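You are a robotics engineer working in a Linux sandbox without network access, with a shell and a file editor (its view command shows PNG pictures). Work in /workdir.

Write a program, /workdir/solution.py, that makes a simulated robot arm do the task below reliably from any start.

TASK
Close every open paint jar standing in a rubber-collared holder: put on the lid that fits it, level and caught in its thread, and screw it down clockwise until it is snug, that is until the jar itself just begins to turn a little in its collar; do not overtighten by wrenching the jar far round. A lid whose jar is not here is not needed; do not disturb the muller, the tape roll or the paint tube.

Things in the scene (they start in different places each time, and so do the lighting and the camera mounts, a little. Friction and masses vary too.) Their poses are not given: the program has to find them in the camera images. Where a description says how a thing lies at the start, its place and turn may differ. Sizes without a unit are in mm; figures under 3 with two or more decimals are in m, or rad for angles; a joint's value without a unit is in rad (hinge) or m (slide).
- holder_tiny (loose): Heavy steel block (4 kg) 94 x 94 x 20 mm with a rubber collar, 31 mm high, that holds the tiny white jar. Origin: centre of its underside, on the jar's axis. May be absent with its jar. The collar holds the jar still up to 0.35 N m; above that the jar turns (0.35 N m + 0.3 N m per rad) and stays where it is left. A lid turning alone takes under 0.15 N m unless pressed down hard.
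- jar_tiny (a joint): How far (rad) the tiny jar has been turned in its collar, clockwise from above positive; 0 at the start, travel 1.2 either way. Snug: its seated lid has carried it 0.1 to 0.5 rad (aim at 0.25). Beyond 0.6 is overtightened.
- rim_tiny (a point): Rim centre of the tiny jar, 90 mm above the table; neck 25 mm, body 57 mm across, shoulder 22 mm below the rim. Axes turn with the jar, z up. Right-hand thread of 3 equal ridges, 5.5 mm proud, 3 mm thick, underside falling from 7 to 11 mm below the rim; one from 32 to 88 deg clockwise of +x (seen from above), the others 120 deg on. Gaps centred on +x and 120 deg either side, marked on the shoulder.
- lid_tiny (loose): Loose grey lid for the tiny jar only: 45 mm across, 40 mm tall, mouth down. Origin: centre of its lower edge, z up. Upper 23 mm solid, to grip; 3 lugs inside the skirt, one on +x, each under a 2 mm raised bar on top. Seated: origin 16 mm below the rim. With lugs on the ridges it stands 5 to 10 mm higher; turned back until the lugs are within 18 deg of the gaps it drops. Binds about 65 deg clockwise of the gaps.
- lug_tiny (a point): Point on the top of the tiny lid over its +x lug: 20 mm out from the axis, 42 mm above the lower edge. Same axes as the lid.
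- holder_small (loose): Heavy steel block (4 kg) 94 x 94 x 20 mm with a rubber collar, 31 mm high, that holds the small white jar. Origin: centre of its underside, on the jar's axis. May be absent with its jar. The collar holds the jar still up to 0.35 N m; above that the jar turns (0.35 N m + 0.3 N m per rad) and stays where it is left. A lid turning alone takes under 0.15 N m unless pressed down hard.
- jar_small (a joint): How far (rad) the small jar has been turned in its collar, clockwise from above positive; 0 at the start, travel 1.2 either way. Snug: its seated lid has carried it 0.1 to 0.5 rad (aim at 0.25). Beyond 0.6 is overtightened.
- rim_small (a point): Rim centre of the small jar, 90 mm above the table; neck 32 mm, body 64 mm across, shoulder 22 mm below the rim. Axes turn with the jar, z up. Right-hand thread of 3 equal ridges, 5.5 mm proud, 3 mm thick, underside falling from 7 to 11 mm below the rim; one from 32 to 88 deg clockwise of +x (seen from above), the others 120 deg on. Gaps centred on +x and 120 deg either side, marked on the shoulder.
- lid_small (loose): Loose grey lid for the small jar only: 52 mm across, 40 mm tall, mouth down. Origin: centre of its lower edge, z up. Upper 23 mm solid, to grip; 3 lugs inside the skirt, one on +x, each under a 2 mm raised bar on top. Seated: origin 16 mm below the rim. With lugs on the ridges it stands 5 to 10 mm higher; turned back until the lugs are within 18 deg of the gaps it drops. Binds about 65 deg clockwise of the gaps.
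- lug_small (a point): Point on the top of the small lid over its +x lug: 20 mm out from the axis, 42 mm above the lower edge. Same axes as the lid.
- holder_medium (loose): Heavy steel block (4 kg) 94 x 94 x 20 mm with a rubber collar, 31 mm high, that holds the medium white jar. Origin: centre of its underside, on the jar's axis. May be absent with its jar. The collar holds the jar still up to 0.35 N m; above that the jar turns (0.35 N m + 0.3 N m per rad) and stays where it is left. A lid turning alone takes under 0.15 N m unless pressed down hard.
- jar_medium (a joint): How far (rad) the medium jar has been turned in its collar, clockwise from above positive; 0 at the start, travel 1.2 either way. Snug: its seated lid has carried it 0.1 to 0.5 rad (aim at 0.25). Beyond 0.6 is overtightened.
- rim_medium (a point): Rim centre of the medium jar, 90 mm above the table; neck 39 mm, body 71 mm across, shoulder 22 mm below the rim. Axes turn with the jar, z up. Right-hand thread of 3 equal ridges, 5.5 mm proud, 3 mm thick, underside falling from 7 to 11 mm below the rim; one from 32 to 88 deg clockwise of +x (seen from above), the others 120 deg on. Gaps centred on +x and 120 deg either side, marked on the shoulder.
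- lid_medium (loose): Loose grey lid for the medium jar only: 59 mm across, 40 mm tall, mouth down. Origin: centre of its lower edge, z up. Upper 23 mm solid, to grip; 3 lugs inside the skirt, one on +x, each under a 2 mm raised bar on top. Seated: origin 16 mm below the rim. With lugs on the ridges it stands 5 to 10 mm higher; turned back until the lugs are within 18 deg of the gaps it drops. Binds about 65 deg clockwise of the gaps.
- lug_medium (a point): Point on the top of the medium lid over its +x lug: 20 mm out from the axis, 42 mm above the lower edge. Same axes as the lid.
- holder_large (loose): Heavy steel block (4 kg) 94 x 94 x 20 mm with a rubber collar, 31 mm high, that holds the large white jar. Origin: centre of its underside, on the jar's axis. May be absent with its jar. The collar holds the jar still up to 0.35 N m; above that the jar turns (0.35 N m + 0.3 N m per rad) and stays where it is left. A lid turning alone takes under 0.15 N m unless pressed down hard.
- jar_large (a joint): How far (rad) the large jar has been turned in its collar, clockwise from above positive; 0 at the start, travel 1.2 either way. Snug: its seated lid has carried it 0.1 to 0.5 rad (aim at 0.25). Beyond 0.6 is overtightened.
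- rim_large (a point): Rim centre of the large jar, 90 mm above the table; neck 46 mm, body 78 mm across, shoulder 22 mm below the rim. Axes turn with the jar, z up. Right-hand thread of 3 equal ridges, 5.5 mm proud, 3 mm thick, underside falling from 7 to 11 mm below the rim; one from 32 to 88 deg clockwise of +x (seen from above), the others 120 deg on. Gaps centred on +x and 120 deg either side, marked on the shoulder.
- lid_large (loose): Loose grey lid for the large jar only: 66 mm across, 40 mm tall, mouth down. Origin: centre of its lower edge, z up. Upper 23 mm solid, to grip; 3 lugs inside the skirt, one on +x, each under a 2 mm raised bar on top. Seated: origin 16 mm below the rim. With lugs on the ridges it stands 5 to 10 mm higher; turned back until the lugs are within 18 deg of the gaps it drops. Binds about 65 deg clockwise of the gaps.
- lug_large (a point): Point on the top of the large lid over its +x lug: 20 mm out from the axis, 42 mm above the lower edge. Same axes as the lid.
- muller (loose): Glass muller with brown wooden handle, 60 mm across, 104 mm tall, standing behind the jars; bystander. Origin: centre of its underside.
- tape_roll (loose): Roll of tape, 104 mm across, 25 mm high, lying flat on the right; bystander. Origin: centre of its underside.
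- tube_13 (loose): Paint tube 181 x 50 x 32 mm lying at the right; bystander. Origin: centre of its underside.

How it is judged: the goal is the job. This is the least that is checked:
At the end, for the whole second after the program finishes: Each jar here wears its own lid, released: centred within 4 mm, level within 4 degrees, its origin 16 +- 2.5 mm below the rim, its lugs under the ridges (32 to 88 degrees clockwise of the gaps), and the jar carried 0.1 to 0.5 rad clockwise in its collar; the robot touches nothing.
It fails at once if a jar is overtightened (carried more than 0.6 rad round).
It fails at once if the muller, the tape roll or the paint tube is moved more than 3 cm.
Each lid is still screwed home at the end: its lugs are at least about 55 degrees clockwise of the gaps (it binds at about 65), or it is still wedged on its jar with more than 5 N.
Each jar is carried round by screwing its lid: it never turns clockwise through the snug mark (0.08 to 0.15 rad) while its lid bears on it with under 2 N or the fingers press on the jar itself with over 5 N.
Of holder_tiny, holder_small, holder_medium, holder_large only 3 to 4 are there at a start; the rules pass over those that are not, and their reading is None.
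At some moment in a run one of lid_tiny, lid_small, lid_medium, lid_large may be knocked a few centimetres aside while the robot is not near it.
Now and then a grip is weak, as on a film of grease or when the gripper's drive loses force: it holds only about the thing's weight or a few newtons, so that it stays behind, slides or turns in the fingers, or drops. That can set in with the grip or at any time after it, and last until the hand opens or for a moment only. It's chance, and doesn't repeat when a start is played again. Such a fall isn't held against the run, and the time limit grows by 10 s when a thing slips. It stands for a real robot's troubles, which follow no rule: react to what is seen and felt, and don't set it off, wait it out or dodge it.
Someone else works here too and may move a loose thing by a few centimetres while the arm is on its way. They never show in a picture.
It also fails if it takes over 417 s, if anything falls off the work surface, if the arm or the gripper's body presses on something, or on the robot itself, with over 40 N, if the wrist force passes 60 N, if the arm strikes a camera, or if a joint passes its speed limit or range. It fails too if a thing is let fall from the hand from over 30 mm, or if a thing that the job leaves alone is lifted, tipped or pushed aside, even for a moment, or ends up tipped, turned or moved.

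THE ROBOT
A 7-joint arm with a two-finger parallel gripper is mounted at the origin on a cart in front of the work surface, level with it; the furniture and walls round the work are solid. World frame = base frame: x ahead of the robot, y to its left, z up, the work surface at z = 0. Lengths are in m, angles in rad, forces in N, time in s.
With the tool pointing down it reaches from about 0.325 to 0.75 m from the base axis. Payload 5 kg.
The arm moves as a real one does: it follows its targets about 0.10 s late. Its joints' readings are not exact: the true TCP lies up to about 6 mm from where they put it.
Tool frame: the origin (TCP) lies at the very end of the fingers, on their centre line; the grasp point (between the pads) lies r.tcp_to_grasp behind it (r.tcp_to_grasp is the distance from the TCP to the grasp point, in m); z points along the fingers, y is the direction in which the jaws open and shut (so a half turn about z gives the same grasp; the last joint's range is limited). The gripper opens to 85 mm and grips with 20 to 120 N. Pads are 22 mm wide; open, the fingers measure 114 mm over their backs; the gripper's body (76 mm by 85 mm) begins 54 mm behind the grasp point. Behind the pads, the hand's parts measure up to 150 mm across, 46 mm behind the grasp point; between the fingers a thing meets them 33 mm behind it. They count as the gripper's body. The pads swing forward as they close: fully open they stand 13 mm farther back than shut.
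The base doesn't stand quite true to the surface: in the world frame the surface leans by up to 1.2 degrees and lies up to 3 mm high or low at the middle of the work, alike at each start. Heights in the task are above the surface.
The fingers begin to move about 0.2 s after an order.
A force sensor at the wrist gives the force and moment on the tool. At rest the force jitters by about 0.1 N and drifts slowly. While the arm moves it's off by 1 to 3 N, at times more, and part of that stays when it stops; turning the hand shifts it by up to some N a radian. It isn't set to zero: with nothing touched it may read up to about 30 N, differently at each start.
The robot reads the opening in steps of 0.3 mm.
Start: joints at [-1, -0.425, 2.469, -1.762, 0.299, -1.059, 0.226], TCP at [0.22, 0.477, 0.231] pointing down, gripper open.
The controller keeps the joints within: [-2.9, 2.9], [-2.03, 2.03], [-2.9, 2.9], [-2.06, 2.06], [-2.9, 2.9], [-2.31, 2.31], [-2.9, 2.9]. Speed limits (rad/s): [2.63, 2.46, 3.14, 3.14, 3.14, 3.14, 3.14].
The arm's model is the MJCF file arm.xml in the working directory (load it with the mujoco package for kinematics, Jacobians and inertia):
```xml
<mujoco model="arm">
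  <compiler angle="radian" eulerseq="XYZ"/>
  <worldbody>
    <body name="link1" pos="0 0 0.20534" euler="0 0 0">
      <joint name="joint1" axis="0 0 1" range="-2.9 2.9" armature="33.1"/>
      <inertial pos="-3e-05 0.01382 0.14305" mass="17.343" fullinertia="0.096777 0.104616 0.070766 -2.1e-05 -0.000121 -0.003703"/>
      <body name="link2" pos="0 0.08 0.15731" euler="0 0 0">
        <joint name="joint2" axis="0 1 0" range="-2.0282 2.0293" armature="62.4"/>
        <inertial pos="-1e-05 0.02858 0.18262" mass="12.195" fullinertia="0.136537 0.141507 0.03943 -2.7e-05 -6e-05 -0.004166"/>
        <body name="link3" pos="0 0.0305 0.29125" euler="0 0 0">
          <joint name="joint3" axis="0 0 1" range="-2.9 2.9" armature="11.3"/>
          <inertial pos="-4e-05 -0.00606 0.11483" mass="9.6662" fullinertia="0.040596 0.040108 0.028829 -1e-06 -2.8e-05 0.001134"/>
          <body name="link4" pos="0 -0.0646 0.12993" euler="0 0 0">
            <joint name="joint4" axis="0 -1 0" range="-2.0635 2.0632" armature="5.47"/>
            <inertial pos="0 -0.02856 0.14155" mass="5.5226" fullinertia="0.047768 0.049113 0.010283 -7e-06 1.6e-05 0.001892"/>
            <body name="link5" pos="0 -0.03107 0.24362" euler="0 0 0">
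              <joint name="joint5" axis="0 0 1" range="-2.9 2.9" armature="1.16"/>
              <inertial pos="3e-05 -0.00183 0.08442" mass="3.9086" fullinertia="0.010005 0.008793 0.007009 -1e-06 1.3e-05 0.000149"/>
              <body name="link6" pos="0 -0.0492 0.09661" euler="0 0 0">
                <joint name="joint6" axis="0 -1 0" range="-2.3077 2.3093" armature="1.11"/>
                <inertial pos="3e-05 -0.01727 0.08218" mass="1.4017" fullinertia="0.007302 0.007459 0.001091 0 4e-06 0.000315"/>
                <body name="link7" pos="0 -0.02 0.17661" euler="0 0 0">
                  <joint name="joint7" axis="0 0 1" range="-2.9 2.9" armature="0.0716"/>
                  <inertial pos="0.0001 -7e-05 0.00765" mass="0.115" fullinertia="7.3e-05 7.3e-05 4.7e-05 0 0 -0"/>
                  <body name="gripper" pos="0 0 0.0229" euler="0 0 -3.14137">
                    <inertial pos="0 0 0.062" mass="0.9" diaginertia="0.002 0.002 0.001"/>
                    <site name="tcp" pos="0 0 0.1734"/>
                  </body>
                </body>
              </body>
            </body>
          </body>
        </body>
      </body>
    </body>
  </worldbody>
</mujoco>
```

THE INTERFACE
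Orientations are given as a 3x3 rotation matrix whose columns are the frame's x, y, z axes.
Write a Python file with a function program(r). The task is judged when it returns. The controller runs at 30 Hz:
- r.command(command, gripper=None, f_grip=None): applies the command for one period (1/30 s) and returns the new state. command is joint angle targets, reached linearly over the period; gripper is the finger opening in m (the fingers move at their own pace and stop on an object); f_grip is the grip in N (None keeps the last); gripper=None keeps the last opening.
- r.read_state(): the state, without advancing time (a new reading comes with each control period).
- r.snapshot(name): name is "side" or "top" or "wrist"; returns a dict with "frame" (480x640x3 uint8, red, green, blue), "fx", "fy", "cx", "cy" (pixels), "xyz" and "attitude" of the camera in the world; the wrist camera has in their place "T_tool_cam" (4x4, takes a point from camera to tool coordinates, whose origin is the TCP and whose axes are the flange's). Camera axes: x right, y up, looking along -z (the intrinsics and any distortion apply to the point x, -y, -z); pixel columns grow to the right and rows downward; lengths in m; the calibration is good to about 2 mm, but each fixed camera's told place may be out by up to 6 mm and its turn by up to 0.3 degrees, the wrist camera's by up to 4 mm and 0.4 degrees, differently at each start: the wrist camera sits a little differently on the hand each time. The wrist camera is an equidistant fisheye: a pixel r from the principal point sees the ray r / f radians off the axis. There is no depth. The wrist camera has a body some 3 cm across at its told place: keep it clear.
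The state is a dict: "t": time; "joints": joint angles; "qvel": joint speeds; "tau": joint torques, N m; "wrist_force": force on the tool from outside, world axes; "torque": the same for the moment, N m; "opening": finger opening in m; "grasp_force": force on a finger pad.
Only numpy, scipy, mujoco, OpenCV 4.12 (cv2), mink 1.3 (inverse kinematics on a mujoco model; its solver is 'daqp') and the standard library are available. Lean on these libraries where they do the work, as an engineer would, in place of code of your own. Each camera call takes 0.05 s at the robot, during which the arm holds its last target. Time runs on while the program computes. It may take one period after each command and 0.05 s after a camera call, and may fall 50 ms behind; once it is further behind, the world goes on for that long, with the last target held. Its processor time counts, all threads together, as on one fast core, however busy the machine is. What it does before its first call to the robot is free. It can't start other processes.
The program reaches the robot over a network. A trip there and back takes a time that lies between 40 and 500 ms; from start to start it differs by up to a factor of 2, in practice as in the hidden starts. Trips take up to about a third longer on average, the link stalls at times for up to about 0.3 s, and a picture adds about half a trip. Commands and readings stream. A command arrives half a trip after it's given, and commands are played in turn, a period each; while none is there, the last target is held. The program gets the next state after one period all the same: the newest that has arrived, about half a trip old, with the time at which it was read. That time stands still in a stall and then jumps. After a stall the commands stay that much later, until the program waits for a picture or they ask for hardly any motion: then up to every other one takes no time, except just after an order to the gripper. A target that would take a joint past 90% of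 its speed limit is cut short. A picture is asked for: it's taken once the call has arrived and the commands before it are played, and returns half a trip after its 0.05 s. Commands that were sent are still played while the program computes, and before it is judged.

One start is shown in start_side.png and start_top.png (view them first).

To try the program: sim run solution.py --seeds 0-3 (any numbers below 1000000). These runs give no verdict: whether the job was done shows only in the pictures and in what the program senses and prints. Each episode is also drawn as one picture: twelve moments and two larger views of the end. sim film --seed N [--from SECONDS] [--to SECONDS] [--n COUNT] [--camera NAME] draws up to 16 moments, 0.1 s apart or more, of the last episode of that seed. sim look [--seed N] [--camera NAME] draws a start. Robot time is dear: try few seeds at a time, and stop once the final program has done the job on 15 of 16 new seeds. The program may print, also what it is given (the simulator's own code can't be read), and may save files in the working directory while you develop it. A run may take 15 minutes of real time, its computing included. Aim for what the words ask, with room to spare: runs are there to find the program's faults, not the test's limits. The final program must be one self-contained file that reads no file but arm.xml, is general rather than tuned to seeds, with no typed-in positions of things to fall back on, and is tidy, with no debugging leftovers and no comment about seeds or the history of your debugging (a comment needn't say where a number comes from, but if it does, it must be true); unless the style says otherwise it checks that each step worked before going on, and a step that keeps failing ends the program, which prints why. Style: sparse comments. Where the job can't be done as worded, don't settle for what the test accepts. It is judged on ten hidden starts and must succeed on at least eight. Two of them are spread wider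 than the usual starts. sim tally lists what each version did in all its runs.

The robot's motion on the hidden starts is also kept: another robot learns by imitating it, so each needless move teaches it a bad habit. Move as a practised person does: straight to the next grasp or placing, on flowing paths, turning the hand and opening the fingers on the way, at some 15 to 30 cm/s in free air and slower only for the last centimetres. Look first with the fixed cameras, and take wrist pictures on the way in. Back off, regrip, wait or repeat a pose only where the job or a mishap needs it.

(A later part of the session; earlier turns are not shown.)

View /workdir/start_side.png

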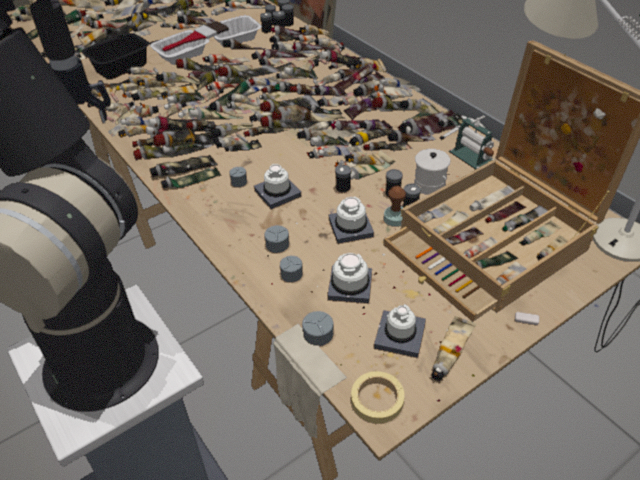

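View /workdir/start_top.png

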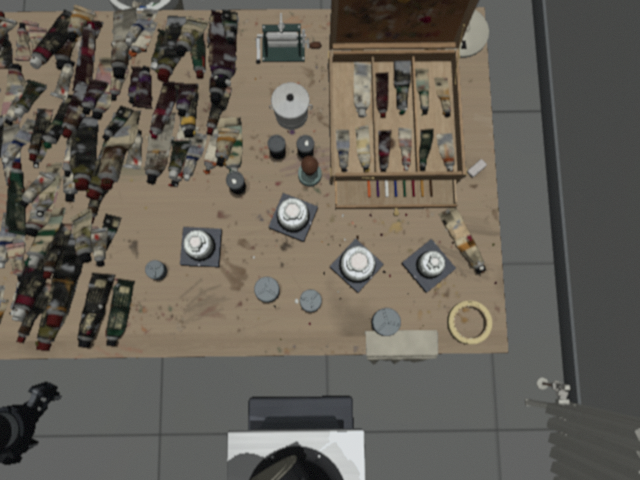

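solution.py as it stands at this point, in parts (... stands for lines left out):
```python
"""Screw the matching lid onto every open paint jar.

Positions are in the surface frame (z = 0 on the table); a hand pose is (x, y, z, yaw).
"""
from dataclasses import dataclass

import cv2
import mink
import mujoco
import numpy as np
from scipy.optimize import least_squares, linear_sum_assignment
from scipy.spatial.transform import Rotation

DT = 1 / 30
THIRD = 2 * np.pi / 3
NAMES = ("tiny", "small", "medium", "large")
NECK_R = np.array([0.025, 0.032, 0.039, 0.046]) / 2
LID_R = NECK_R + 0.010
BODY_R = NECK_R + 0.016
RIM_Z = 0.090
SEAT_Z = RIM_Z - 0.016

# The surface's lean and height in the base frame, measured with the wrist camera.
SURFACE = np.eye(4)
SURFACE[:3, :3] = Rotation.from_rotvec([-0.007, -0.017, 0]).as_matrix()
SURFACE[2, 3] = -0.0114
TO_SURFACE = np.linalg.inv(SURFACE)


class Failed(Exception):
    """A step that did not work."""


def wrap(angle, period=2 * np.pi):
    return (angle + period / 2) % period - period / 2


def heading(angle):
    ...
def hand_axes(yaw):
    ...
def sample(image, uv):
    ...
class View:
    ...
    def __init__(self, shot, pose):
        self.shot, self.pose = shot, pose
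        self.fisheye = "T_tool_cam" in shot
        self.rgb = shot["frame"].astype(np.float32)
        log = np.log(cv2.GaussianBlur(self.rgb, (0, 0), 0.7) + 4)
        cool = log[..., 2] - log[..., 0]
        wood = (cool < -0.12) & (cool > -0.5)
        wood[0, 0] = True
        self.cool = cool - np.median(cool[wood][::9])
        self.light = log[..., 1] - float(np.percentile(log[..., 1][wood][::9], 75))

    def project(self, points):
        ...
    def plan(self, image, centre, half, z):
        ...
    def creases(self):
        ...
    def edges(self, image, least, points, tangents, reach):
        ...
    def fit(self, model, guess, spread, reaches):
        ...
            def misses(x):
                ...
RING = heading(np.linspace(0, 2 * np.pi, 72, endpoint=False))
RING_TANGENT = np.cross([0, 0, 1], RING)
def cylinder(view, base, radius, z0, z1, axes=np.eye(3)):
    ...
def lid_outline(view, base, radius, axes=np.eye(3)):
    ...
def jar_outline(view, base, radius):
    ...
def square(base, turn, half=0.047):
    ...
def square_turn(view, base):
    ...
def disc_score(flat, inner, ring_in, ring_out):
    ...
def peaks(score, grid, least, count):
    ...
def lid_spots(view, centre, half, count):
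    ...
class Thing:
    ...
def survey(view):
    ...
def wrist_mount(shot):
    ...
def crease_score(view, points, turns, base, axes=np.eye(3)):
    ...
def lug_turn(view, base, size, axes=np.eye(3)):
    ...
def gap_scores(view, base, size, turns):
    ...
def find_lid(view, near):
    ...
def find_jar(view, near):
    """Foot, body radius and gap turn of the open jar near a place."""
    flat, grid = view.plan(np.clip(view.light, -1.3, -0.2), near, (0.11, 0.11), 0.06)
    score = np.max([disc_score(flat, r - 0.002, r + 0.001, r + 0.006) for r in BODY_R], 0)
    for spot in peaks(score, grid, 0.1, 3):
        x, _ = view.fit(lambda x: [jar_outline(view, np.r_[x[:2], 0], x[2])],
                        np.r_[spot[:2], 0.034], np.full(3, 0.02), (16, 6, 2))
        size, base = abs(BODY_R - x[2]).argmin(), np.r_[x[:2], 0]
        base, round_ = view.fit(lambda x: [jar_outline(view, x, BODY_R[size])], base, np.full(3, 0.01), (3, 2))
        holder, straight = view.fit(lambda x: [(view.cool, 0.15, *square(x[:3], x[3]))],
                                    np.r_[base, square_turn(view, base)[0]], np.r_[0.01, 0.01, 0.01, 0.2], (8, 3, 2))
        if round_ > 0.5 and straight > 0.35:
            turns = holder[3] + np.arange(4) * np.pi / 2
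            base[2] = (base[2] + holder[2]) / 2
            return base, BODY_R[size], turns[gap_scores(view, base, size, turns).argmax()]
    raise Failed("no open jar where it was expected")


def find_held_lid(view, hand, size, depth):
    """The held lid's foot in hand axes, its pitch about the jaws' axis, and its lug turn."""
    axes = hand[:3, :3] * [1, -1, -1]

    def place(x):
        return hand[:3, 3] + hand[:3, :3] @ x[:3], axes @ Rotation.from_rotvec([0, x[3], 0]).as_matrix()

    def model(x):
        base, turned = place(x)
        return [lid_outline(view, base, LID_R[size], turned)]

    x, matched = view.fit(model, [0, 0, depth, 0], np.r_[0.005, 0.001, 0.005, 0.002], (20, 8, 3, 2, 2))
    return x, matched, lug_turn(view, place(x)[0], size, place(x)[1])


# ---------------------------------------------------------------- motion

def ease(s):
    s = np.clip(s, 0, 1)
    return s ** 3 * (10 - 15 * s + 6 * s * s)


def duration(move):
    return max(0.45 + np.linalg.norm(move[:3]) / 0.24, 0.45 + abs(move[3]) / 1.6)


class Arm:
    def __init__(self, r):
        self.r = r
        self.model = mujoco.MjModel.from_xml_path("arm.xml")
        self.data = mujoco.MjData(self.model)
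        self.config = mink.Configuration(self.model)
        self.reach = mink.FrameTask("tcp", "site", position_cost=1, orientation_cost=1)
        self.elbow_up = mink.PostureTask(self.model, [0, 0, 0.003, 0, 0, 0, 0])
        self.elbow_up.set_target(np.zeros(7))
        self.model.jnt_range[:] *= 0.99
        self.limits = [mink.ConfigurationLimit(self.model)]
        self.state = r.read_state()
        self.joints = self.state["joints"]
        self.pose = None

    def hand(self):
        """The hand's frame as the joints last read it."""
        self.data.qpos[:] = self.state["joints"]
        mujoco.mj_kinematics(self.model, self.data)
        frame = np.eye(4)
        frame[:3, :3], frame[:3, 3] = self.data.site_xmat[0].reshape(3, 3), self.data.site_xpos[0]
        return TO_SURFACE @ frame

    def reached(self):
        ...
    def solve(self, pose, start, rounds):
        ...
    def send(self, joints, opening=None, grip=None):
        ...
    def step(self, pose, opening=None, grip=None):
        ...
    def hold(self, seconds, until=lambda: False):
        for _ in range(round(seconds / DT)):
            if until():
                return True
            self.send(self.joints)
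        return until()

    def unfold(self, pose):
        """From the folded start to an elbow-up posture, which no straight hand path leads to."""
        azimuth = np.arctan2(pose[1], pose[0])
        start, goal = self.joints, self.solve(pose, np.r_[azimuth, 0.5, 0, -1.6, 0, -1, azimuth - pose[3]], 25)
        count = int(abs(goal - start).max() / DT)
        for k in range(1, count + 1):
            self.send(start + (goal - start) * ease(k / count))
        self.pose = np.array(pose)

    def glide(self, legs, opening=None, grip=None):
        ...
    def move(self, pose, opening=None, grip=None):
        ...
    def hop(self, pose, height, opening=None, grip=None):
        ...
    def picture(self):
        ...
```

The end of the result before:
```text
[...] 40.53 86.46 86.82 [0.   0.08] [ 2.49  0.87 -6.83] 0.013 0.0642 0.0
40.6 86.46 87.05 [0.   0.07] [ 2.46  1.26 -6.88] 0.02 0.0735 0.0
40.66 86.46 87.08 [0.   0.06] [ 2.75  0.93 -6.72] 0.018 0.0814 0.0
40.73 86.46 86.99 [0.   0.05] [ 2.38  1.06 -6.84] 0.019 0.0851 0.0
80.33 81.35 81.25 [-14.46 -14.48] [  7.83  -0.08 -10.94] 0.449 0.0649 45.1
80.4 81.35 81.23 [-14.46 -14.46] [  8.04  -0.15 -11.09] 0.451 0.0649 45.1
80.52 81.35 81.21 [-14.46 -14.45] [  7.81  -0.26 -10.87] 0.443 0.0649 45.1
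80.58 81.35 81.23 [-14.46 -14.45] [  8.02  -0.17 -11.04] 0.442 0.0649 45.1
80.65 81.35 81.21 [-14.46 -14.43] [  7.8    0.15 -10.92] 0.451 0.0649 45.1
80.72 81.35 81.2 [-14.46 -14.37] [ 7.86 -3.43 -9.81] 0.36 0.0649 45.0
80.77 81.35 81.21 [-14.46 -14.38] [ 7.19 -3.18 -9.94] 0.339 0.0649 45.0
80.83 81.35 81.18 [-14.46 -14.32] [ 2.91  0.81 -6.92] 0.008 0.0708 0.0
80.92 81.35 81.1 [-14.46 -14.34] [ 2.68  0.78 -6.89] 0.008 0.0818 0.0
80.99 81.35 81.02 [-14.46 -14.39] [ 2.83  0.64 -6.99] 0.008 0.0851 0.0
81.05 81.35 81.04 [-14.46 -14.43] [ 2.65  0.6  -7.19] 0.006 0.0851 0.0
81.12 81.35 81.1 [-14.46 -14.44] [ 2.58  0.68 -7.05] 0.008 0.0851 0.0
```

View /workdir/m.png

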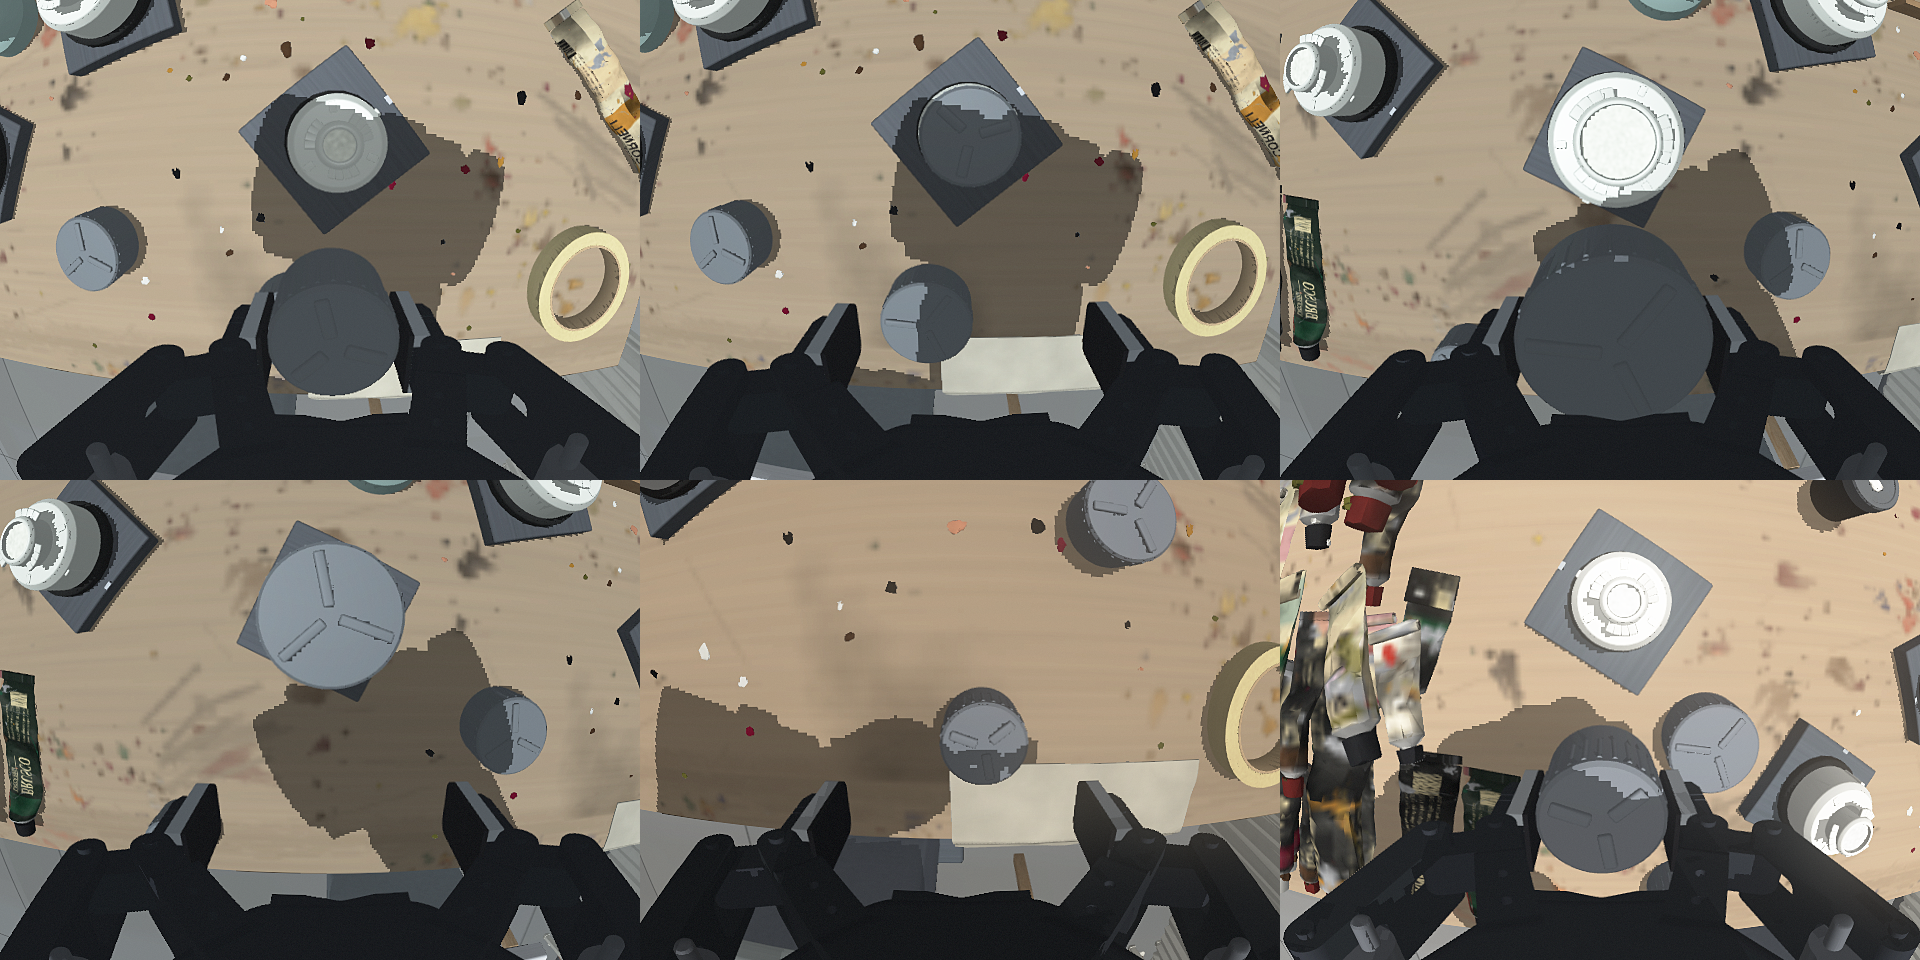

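```bash
cd /workdir; cat > a11.py <<'E'
import pickle,glob,numpy as np
from scipy import signal,optimize
np.set_printoptions(precision=4,suppress=True,linewidth=200)
segs=[]
for f in sorted(glob.glob('d/p2*')):
    o,P,L=pickle.load(open(f,'rb'));t=np.array([s['t'] for q,s in L]);Q=np.array([q for q,s in L]);A=np.array([s['joints'] for q,s in L])
    cuts=[0]+[i for i in range(1,len(t)) if any(abs(p[1]['t']-t[i])<.07 and p[1]['t']<=t[i] and p[1]['t']>t[i-1] for p in P)]+[len(t)]
    for a,b in zip(cuts,cuts[1:]):
        if b-a>45 and a>0 and np.diff(t[a:b]).max()<.1 and np.diff(t[a:b]).min()>0.001 or (b-a>45 and a>0 and np.diff(t[a:b]).max()<.09): segs.append((t[a:b]-t[a],Q[a:b],A[a:b]))
print(len(segs))
tt=np.arange(0,6,1/240)
def ref(seg,d,j,tau):
    t,Q,A=seg;u=np.interp(tt,d+np.arange(len(t))/30,Q[:,j]-Q[0,j]);b,a=signal.bilinear([1],[tau,1],240);return signal.lfilter(b,a,u)
def res(x,ret=False):
    R=[]
    for s,d in zip(segs,x[13:]):
        for j in (0,1,3,5):
            u=ref(s,d,j,x[0])
            if j!=5:
                al,w,z,i=x[1+4*(0,1,3).index(j):][:4]
                b,a=signal.bilinear([al,0,0,0],[1,2*z*w,w*w,i*w*w],240);u=u-signal.lfilter(b,a,u)
            R.append(np.interp(s[0],tt,u)+s[1][0,j]-s[2][:,j])
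    return R if ret else np.concatenate(R)*1e3
x=optimize.least_squares(res,np.r_[.03,1,9,.5,1,1,9,.5,1,1,20,.7,1,[.3]*len(segs)],loss='cauchy',f_scale=.5,max_nfev=60).x
print(x[0],x[1:13].reshape(3,4),x[13:]);print([x[1+4*k]/x[2+4*k]**2 for k in range(3)]);R=res(x,True);print(np.array([r.std() for r in R]).reshape(-1,4)*1e3)
E
timeout 600 python a11.py
```

View /workdir/pics/film_8_0.png

```text
20
0.057911045996876485 [[ 0.4474 10.7984  0.4899  1.7308]
 [ 0.5385 10.0087  0.3269  1.0092]
 [11.0081 95.394   1.1018  1.8761]] [0.2802 0.2928 0.3191 0.2842 0.3006 0.21   0.2652 0.2578 0.2691 0.2492 0.233  0.3244 0.2946 0.2614 0.2364 0.2722 0.2489 0.3057 0.2584 0.2482]
[np.float64(0.0038371835014750135), np.float64(0.005375220969202618), np.float64(0.0012096753719757515)]
[[ 1.4898  4.5238  7.1782  3.2772]
 [ 0.9185  0.3641  0.1221  0.0983]
 [12.4026  1.7763  2.5192  0.7078]
 [ 1.1483  1.3063  1.4934  0.6355]
 [ 0.8612  0.8172  0.3467  0.4176]
 [ 1.1685  0.5829  0.4577  0.4767]
 [ 0.6021  0.2175  0.7587  0.4139]
 [ 0.832   1.2095  0.4831  0.2869]
 [ 1.3473  1.0423  0.349   0.3595]
 [ 1.2593  1.4816  1.2331  0.3798]
 [ 0.8342  2.4809  3.2947  1.2085]
 [ 0.5554  0.7007  0.3803  0.1777]
 [ 2.2871  0.8273  0.6093  0.5832]
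 [ 0.6846  0.753   1.7818  0.7812]
 [ 0.5151  0.896   0.923   0.35  ]
 [ 0.7227  0.4322  0.8224  0.4827]
 [ 0.9599  1.5924  2.3206  0.8528]
 [ 2.0408  0.7212  0.393   0.5493]
 [ 0.715   1.2259  0.4092  0.2536]
 [ 0.7258  0.93    0.7853  0.2647]]
```

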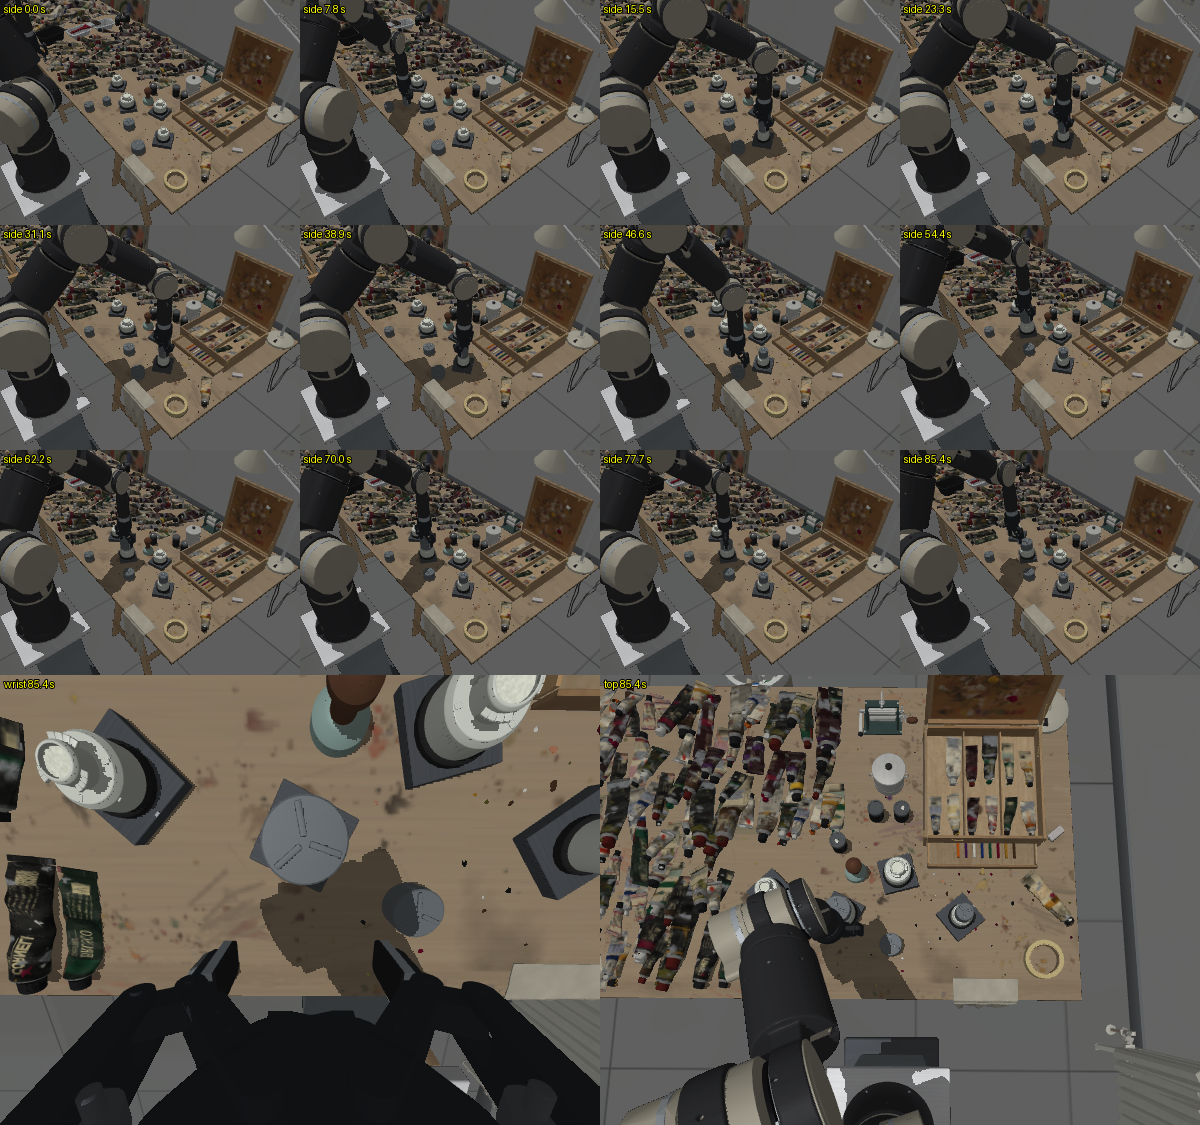

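```bash
cd /workdir; python - <<'E'
s=open('part1.py').read()
s=s.replace('''        wood[0, 0] = True
        self.cool = cool - np.median(cool[wood][::9])
''','''        wood[0, 0] = True
        self.cool = cool - np.median(cool[wood][::9])
        green = log[..., 1] - log[..., 0]
        self.green = green - np.median(green[wood][::9])
''')
s=s.replace('from dataclasses import dataclass\n','from dataclasses import dataclass\nfrom itertools import permutations\n')
s=s.replace('''SEAT_Z = RIM_Z - 0.016
''','''SEAT_Z = RIM_Z - 0.016

CLEAR_Z = 0.132      # fingertips and carried lids pass over closed jars at this height
LID_LOOK_Z = 0.085
STANDOFF = 0.065     # this far short of a jar, the wrist camera sees both it and the held lid
OPEN = 0.085
CARRY_GRIP = 20      # light, so that a lid which meets something slides in the fingers
SCREW_GRIP = 45
LOADED = 0.28        # N m; above this the lid is binding
SNUG_TURN = 0.33     # turn of the hand under load that carries the jar about 0.25 rad
TRIES = 5
''')
open('part1.py','w').write(s)
s=open('part2.py').read()
s=s.replace('''    flat, grid = view.plan(np.clip(view.light, -1.3, -0.2), near, (0.11, 0.11), 0.06)
    score = np.max([disc_score(flat, r - 0.002, r + 0.001, r + 0.006) for r in BODY_R], 0)
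    for spot in peaks(score, grid, 0.1, 3):
''','''    flat, grid = view.plan(view.light, near, (0.11, 0.11), 0.06)
    score = np.max([disc_score(flat, r - 0.002, r + 0.001, r + 0.006) for r in BODY_R], 0)
    pale = view.plan(np.float32(view.cool > 0.13), near, (0.11, 0.11), 0.06)[0]
    for spot in peaks(score * (cv2.blur(pale, (25, 25)) > 0.9), grid, 0.1, 4):
''')
a=s.index('def find_held_lid');b=s.index('# ---------------------------------------------------------------- motion')
s=s[:a]+'''def find_held_lid(view, hand, size, depth):
    """The held lid's foot in hand axes, its pitch about the jaws' axis, and its lug turn."""
    axes = hand[:3, :3] * [1, -1, -1]
    by_pads = abs(RING[:, 1]) > 0.9

    def place(x):
        return hand[:3, 3] + hand[:3, :3] @ x[:3], axes @ Rotation.from_rotvec([0, x[3], 0]).as_matrix()

    def model(x):
        base, turned = place(x)
        points, tangents = cylinder(view, base, LID_R[size], 0, 0.038, turned)
        return [(view.cool, 0.05, points[~by_pads], tangents[~by_pads]),
                (view.light, 0.3, points[by_pads], tangents[by_pads])]

    x, matched = view.fit(model, [0, 0, depth, 0], np.r_[0.005, 0.001, 0.005, 0.002], (16, 6, 2, 2))
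    if matched < 0.55:
        fits = [view.fit(model, [0, 0, depth + slide, 0], np.r_[0.005, 0.001, 0.01, 0.1], (24, 12, 5, 2, 2))
                for slide in (0, 0.008, 0.016)]
        x, matched = max(fits + [(x, matched + 0.08)], key=lambda fit: fit[1])
    if matched < 0.35:
        raise Failed("the lid was not recognised in the fingers")
    base, turned = place(x)
    return x[:3], x[3], lug_turn(view, base, size, turned)


def crowding(view, place, radius, yaws):
    """For each hand yaw, how much of the table under the opened fingers is not bare wood."""
    out, side = np.meshgrid(np.linspace(radius + 0.008, radius + 0.034, 9), np.linspace(-0.016, 0.016, 9))
    out, side = np.r_[out.ravel(), -out.ravel()][:, None], np.tile(side.ravel(), 2)[:, None]
    uv = view.project(place + [0, 0, 0.02] + out * heading(yaws + np.pi / 2)[:, None] + side * heading(yaws)[:, None])
    taken = (sample(view.cool, uv) > 0.12) | (sample(view.green, uv) > 0.05)
    if view.fisheye:
        behind_fingers = (uv[..., 1] > 295) & (abs(uv[..., 0] - view.shot["cx"]) > 90)
        taken = np.where(behind_fingers, 0.2, taken)
    return taken.mean(1)


def assign_sizes(things, radii):
    cost = np.array([(radii - thing.radius) ** 2 * (100 if thing.sure else 1) for thing in things])
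    for i, size in zip(*linear_sum_assignment(cost)):
        things[i].size = size


'''+s[b:]
s=s.replace("return max(0.45 + np.linalg.norm(move[:3]) / 0.24, 0.45 + abs(move[3]) / 1.6)","return max(0.8 + np.linalg.norm(move[:3]) / 0.28, 0.45 + abs(move[3]) / 1.5)")
a=s.index('    def unfold')
s=s[:a]+'''    def unfold(self, pose, height):
        """Leave the folded start for an elbow-up posture, to which no straight hand path leads."""
        azimuth = np.arctan2(pose[1], pose[0])
        start = self.joints
        above = self.solve(np.r_[pose[:2], height, pose[3]], np.r_[azimuth, 0.5, 0, -1.6, 0, -1, azimuth - pose[3]], 25)
        goal = self.solve(pose, above, 5)
        span = abs(above - start).max() / 1.05
        for t in np.arange(DT, span + 0.4, DT):
            self.send(start + (above - start) * ease(t / span) + (goal - above) * ease(t - span + 0.6))
        self.pose = np.array(pose)

    def glide(self, legs, opening=None, grip=None, stop=lambda: False, braking=0.3):
        """Play overlapping smooth moves, each (displacement, start time, duration); False if stopped."""
        start, end = self.pose, max(t0 + span for _, t0, span in legs)
        t, rate = 0, 1
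        while t < end and rate > 0:
            if rate < 1 or stop():
                rate = max(0, rate - DT / braking)
            t += rate * DT
            self.step(start + sum(move * ease((t - t0) / span) for move, t0, span in legs), opening, grip)
        return rate == 1

    def move(self, pose, **options):
        return self.glide([(pose - self.pose, 0, duration(pose - self.pose))], **options)

    def hop(self, pose, height, **options):
        """Up to a height, across and down, with rounded corners."""
        up, down = vertical(height - self.pose[2]), vertical(pose[2] - height)
        across = pose - self.pose - up - down
        if np.linalg.norm(across[:2]) < 0.02:
            return self.move(pose, **options)
        t1 = 0.45 * duration(up) if up[2] > 0.01 else 0
        t2 = t1 + duration(across) - (0.6 if down[2] < -0.01 else 1) * duration(down)
        legs = [(up, 0, duration(up)), (across, t1, duration(across)), (down, t2, duration(down))]
        return self.glide(legs, **options)

    def settled(self):
        miss = self.reached() - self.pose
        return np.linalg.norm(miss[:3] * [1, 1, 0.6]) < 0.001 and abs(self.state["qvel"][:4]).max() < 0.012


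# ---------------------------------------------------------------- the job

def grasp_height(size):
    """TCP height over a lid's foot that puts the fingertips, which swing back as they part, 15 mm up it."""
    return 0.015 - 0.057 + np.sqrt(0.057 ** 2 - (LID_R[size] - 0.0055) ** 2)


def azimuth_of(place):
    return np.arctan2(place[1], place[0])


class Job:
    def __init__(self, r):
        self.r, self.arm = r, Arm(r)
        self.top = self.top_view()
        self.mount = wrist_mount(r.snapshot("wrist"))
        self.jars, self.lids = survey(self.top)
        if not self.jars or not self.lids:
            raise Failed("no jars or no lids in the top picture")

    def top_view(self):
        shot = self.r.snapshot("top")
        pose = np.eye(4)
        pose[:3, :3], pose[:3, 3] = shot["attitude"], shot["xyz"]
        return View(shot, TO_SURFACE @ pose)

    def wrist_view(self, steady=False):
        for _ in range(3):
            self.arm.hold(0.25 if steady else 0.1)
            shot = self.r.snapshot("wrist")
            self.arm.state = self.r.read_state()
            if not steady or self.arm.settled():
                break
        return View(shot, self.arm.hand() @ self.mount)

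    def pairs(self):
        """Lid and jar pairs still to do."""
        assign_sizes(self.jars, BODY_R)
        assign_sizes(self.lids, LID_R)
        return [(lid, jar) for jar in self.jars for lid in self.lids if lid.size == jar.size and not jar.done]

    def next_pair(self):
        def length(order):
            stops = [self.arm.hand()[:3, 3]] + [thing.place for pair in order for thing in pair]
            return np.linalg.norm(np.diff(stops, axis=0)[:, :2], axis=1).sum()

        return min(permutations(self.pairs()), key=length)[0]

    def holding(self, lid):
        return abs(self.arm.state["opening"] - 2 * LID_R[lid.size]) < 0.005

    def look_pose(self, lid, jar):
        azimuth = azimuth_of(jar.place)
        yaw = azimuth + np.clip(wrap(azimuth_of(jar.place - lid.place) - azimuth), -0.6, 1.3)
        return np.r_[jar.place[:2] - STANDOFF * heading(yaw)[:2], CLEAR_Z + grasp_height(lid.size), yaw]

    def grasp_yaw(self, view, lid, wanted):
        """The yaw nearest to the wanted one at which fingers and knuckles have room."""
        yaws = azimuth_of(lid.place) + np.radians(np.arange(-100, 101, 5))
        cost = 0.1 * abs(yaws - wanted) + 3 * np.maximum(crowding(view, lid.place, LID_R[lid.size], yaws) - 0.04, 0)
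        for jar in self.jars:
            for side in (-1, 1):
                knuckles = lid.place + 0.055 * side * heading(yaws + np.pi / 2)
                room = np.linalg.norm((knuckles - jar.place)[:, :2], axis=1) - BODY_R[jar.size]
                cost += 40 * np.maximum(0.04 - room, 0)
        return yaws[cost.argmin()]

    def go_to_lid(self, lid, jar):
        """Look at the lid from just above it; returns the grasp pose."""
        arm = self.arm
        yaw = self.look_pose(lid, jar)[3]
        if arm.pose is not None:
            yaw = (yaw + arm.pose[3]) / 2
        pose = np.r_[lid.place[:2], LID_LOOK_Z, self.grasp_yaw(self.top, lid, yaw)]
        if arm.pose is None:
            arm.unfold(pose, CLEAR_Z + 0.01)
        else:
            arm.hop(pose, CLEAR_Z, opening=OPEN)
        view = self.wrist_view()
        lid.place, lid.radius = find_lid(view, lid.place)
        lid.sure = True
        self.pairs()
        return np.r_[lid.place[:2], grasp_height(lid.size), self.grasp_yaw(view, lid, pose[3])]

    def close_on(self, lid, grip):
        arm = self.arm
        arm.send(arm.joints, 0, grip)
        arm.hold(1.5, until=lambda: arm.state["opening"] < 2 * LID_R[lid.size] + 0.002)
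        if not self.holding(lid):
            raise Failed("the fingers did not close on the lid")

    def let_go(self, lid, opening=OPEN):
        arm = self.arm
        arm.send(arm.joints, opening)
        if not arm.hold(2, until=lambda: arm.state["opening"] > 2 * LID_R[lid.size] + 0.002):
            raise Failed("the fingers did not open")

    def pick(self, lid, pose):
        arm = self.arm
        rest = arm.state["wrist_force"]
        down = vertical(pose[2] - arm.pose[2])
        shift = pose - arm.pose - down
        aim = 0.5 + np.linalg.norm(shift[:2]) / 0.15 + abs(shift[3]) / 1.5
        legs = [(shift, 0, aim), (down, max(0, aim - 0.65), 1.1)]
        if not arm.glide(legs, opening=2 * LID_R[lid.size] + 0.018, grip=CARRY_GRIP, braking=DT,
                         stop=lambda: arm.state["wrist_force"][2] - rest[2] > 10):
            raise Failed("the fingers met something on the way down")
        self.close_on(lid, CARRY_GRIP)

    def set_down(self, lid, depth):
        """Put the held lid back where it was taken from."""
        arm = self.arm
        arm.hop(np.r_[lid.place[:2], depth + 0.012, arm.pose[3]], arm.pose[2])
        arm.hold(0.4)
        rest = arm.state["wrist_force"][2]
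        while arm.state["wrist_force"][2] - rest < 3 and arm.pose[2] > 0.004:
            arm.step(arm.pose - vertical(0.005 * DT))
        self.let_go(lid)

    def seat(self, lid, jar):
        """Bring the held lid down over the neck, lugs in the gaps; returns its foot in hand axes."""
        arm = self.arm
        pose = self.look_pose(lid, jar)
        if not arm.hop(pose, pose[2], stop=lambda: not self.holding(lid)):
            raise Failed("the lid slipped out of the fingers")
        view = self.wrist_view(steady=True)
        if not self.holding(lid):
            raise Failed("the lid slipped out of the fingers")
        jar.place, jar.radius, gaps = find_jar(view, jar.place)
        jar.sure = True
        foot, pitch, lugs = find_held_lid(view, arm.hand(), lid.size, grasp_height(lid.size))
        if (lid, jar) not in self.pairs():
            raise Failed("the lid is not the size of this jar")
        if abs(pitch) > 0.05 or foot[2] > grasp_height(lid.size) + 0.01:
            self.set_down(lid, foot[2])
            raise Failed("the lid slid in the fingers")
        turn = wrap(gaps - lugs, THIRD)
        if arm.joints[6] - turn > 1.0:
            turn += THIRD
        yaw = arm.pose[3] + turn
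        goal = np.r_[jar.place + [0, 0, SEAT_Z + 0.0015] - hand_axes(yaw) @ foot, yaw]
        last = vertical(-0.019)
        down = vertical(goal[2] - arm.pose[2]) - last
        across = goal - arm.pose - down - last
        span = duration(across)
        self.rest = arm.state["wrist_force"]

        def blocked():
            return arm.state["wrist_force"][2] - self.rest[2] > 6 and arm.reached()[2] > goal[2] + 0.002

        legs = [(across, 0, span), (down, span - 0.6, 1.1), (last, span + 0.05, 1.4)]
        arm.glide(legs, stop=lambda: blocked() or not self.holding(lid), braking=DT)
        arm.hold(1, until=lambda: blocked() or arm.reached()[2] < goal[2] + 0.002)
        if not self.holding(lid):
            raise Failed("the lid slipped out of the fingers")
        if blocked():
            raise Failed("the lid did not drop into the thread")
        return foot

    def twist(self, foot, loaded, free_turn):
        """Turn clockwise about the lid's axis, bearing lightly on it; returns the turn made under load.

        Readings come late, so the command never leads them by more than the turn still wanted.
        """
        arm = self.arm
        start = arm.pose.copy()
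        centre = start[:3] + hand_axes(start[3]) @ foot
        zero = arm.state["torque"][2]
        room = min(2.8 - arm.joints[6], 2.0)
        turn = seen = speed = drop = 0.0
        touched = binding = False
        for _ in range(round(8 / DT)):
            hand, force = arm.reached(), arm.state["wrist_force"] - self.rest
            torque = arm.state["torque"][2] - zero
            advance, seen = start[3] - hand[3] - seen, start[3] - hand[3]
            if torque > LOADED:
                loaded += advance if binding else min(advance, np.interp(torque, [LOADED, 0.35, 0.5], [0, 0.04, 0.6]))
            elif binding:
                loaded = max(0, loaded - 0.04)
            binding = torque > LOADED
            if loaded > SNUG_TURN - 0.04 or torque > 0.52:
                return SNUG_TURN
            if seen > room - 0.02:
                break
            goal = min(max(seen + SNUG_TURN - loaded, 0 if loaded else free_turn), room)
            speed = min(speed + 2.5 * DT, 0.9, np.sqrt(3 * max(goal - turn, 0)))
            turn += min(speed * DT, max(goal - turn, 0))

            touched |= force[2] > 2.5
            wanted = start[2] - hand[2] + ((3 - force[2]) / 40000 if touched else 0.0007)
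            drop += np.clip(0.2 * (np.clip(wanted, -0.012, 0.005) - drop), -0.0002, 0.0002)
            centre[:2] += 0.0001 * DT * (force[:2] - np.clip(force[:2], -6, 6))
            yaw = start[3] - turn
            arm.step(np.r_[centre - [0, 0, drop] - hand_axes(yaw) @ foot, yaw], grip=SCREW_GRIP)
        return loaded

    def screw(self, lid, jar, foot):
        arm = self.arm
        loaded = self.twist(foot, 0, 1.25)
        for _ in range(TRIES):
            if loaded > SNUG_TURN - 0.08:
                self.let_go(lid)
                jar.done = lid.done = True
                return
            print(f"{NAMES[lid.size]} lid: it turned in the fingers; taking a new grip")
            self.let_go(lid, 2 * LID_R[lid.size] + 0.018)
            yaw = max(azimuth_of(jar.place) - 0.2, arm.pose[3] + 0.6)
            arm.move(np.r_[jar.place + [0, 0, SEAT_Z + grasp_height(lid.size)], yaw])
            self.close_on(lid, CARRY_GRIP)
            foot = np.array([0, 0, grasp_height(lid.size)])
            loaded = self.twist(foot, loaded, 0)
        raise Failed("the lid does not bind")

    def close_jar(self, lid, jar):
        if not self.holding(lid) or self.arm.pose is None:
            pose = self.go_to_lid(lid, jar)
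            if (lid, jar) not in self.pairs():
                return
            self.pick(lid, pose)
        self.screw(lid, jar, self.seat(lid, jar))

    def run(self):
        while self.pairs():
            lid, jar = self.next_pair()
            self.close_jar(lid, jar)
        self.arm.move(np.r_[self.arm.pose[:2], CLEAR_Z + 0.01, self.arm.pose[3]])


def program(r):
    try:
        Job(r).run()
    except Failed as reason:
        print(f"stopped: {reason}")
'''
s=s.replace('''class Arm:''','''def vertical(rise):
    return np.array([0, 0, rise, 0])


class Arm:''')
open('part2.py','w').write(s)
E
cat part1.py part2.py > solution.py
cat > devtail.py <<'E'

import pickle as _pk, os as _os, time as _tm, traceback as _tb
np.set_printoptions(precision=1,suppress=True,linewidth=200)
_prog=program
def program(r):
    G=globals();log=[];pics=[];tag=['']
    now=lambda:round(r.read_state()['t'],1)
    send=Arm.send
    def s2(self,*a):
        send(self,*a)
        if self.pose is not None: log.append((tag[0],self.pose.copy(),self.reached(),self.state))
    Arm.send=s2
    vi=View.__init__
    def v2(self,shot,pose): vi(self,shot,pose);pics.append((shot,pose,now(),tag[0]))
    View.__init__=v2
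    fit=View.fit;last=[0]
    def f2(self,*a):
        o=fit(self,*a);last[0]=round(o[1],2);return o
    View.fit=f2
    def wrapf(n,fmt):
        f=G[n]
        def g(*a,**k):
            o=f(*a,**k);print(now(),n,fmt(o,a),last[0]);return o
        G[n]=g
    if VERBOSE:
        wrapf('survey',lambda o,a:[np.sort([t.radius*2e3 for t in x]) for x in o])
        wrapf('find_held_lid',lambda o,a:f'{NAMES[a[2]]} {(o[0]-[0,0,a[3]])*1e3} pitch {o[1]:.3f}')
    for n in ('go_to_lid','pick','seat','twist','let_go','set_down'):
        def mk(n,f):
            def g(self,*a,**k):
                tag[0]=n;i=len(log);o=f(self,*a,**k)
                if n=='twist' and VERBOSE:
                    A=log[i:];F=np.array([l[3]['wrist_force'] for l in A])-self.rest;T=np.array([l[3]['torque'][2] for l in A]);T-=T[0];y=np.degrees(A[0][1][3]-np.array([l[2][3] for l in A]))
                    print(now(),f'twist {o:.2f} bind {y[np.argmax(T>.28)]:.0f} end {np.degrees(A[0][1][3]-A[-1][1][3]):.0f} tq {T[-1]:.3f} Fz {F[:,2].min():.0f}..{F[:,2].max():.0f} Fxy {np.hypot(F[:,0],F[:,1]).max():.0f} drop {1e3*(A[0][1][2]-A[-1][1][2]):.1f}')
                if n=='let_go' and VERBOSE:
                    self.arm.hold(0)
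                return o
            return g
        if hasattr(Job,n): setattr(Job,n,mk(n,getattr(Job,n)))
    try: _prog(r)
    finally:
        name=f'd/r_{int(_tm.time()*100)%10**8}.pkl';print(name,'pics',len(pics));_pk.dump((log,pics),open(name,'wb'))
VERBOSE=True
E
cat solution.py devtail.py > dev.py; sim run dev.py --seeds 0-3
```

```text
seed 0: ran (28.32 s, 0.34 s of it while the program computed)
  peaks (forces smoothed over 0.04 s; joint_speed as a share of its limit): {'wrist_N': 36.41, 'joint_speed': 0.65}
  printed:
    1.1 survey [array([57.6, 65.7, 71.7, 78.4]), array([45.4, 52.7, 60.1, 67. ])] 1.0
    9.7 find_held_lid small [-1.6  0.   1.9] pitch 0.000 0.89
    15.3 twist 0.33 bind 82 end 100 tq 0.469 Fz -0..8 Fxy 3 drop 1.1
    24.0 find_held_lid tiny [ 0.4 -0.   1.5] pitch -0.000 0.79
    stopped: the lid did not drop into the thread
    d/r_21894328.pkl pics 6
seed 1: ran (13.37 s, 0.25 s of it while the program computed)
  peaks (forces smoothed over 0.04 s; joint_speed as a share of its limit): {'wrist_N': 46.14, 'joint_speed': 0.64}
  printed:
    0.8 survey [array([58.1, 64. , 71. ]), array([45.5, 51.8, 58.4, 65.2])] 1.0
    8.8 find_held_lid medium [-2.5 -0.   1.1] pitch -0.000 0.69
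    stopped: the lid did not drop into the thread
    d/r_21891924.pkl pics 4
seed 2: ran (14.02 s, 0.23 s of it while the program computed)
  peaks (forces smoothed over 0.04 s; joint_speed as a share of its limit): {'wrist_N': 50.29, 'joint_speed': 0.63}; upsets: ['lid_tiny was moved 19 mm at 3.5 s']
  printed:
    0.9 survey [array([59.4, 65. , 71.9, 78.3]), array([45.1, 52.7, 60.1, 67.5])] 1.0
    10.1 find_held_lid small [-0.3  0.1  1.7] pitch -0.000 0.82
    stopped: the lid did not drop into the thread
    d/r_21890632.pkl pics 4
seed 3: ran (12.75 s, 0.25 s of it while the program computed)
  peaks (forces smoothed over 0.04 s; joint_speed as a share of its limit): {'wrist_N': 24.38, 'joint_speed': 0.63}; upsets: ['lid_tiny was moved 25 mm at 2.5 s']
  printed:
    0.6 survey [array([56.9, 70.2, 77.9]), array([44.4, 53.1, 59.7, 66.9])] 1.0
    9.0 find_held_lid tiny [0.7 0.  1.4] pitch 0.000 0.86
    stopped: the lid did not drop into the thread
    d/r_21890518.pkl pics 4
seed 0 drawn, picture: /workdir/pics/film_12_0.png
seed 1 drawn, picture: /workdir/pics/film_12_1.png
seed 2 drawn, picture: /workdir/pics/film_12_2.png
seed 3 drawn, picture: /workdir/pics/film_12_3.png
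4 run
```

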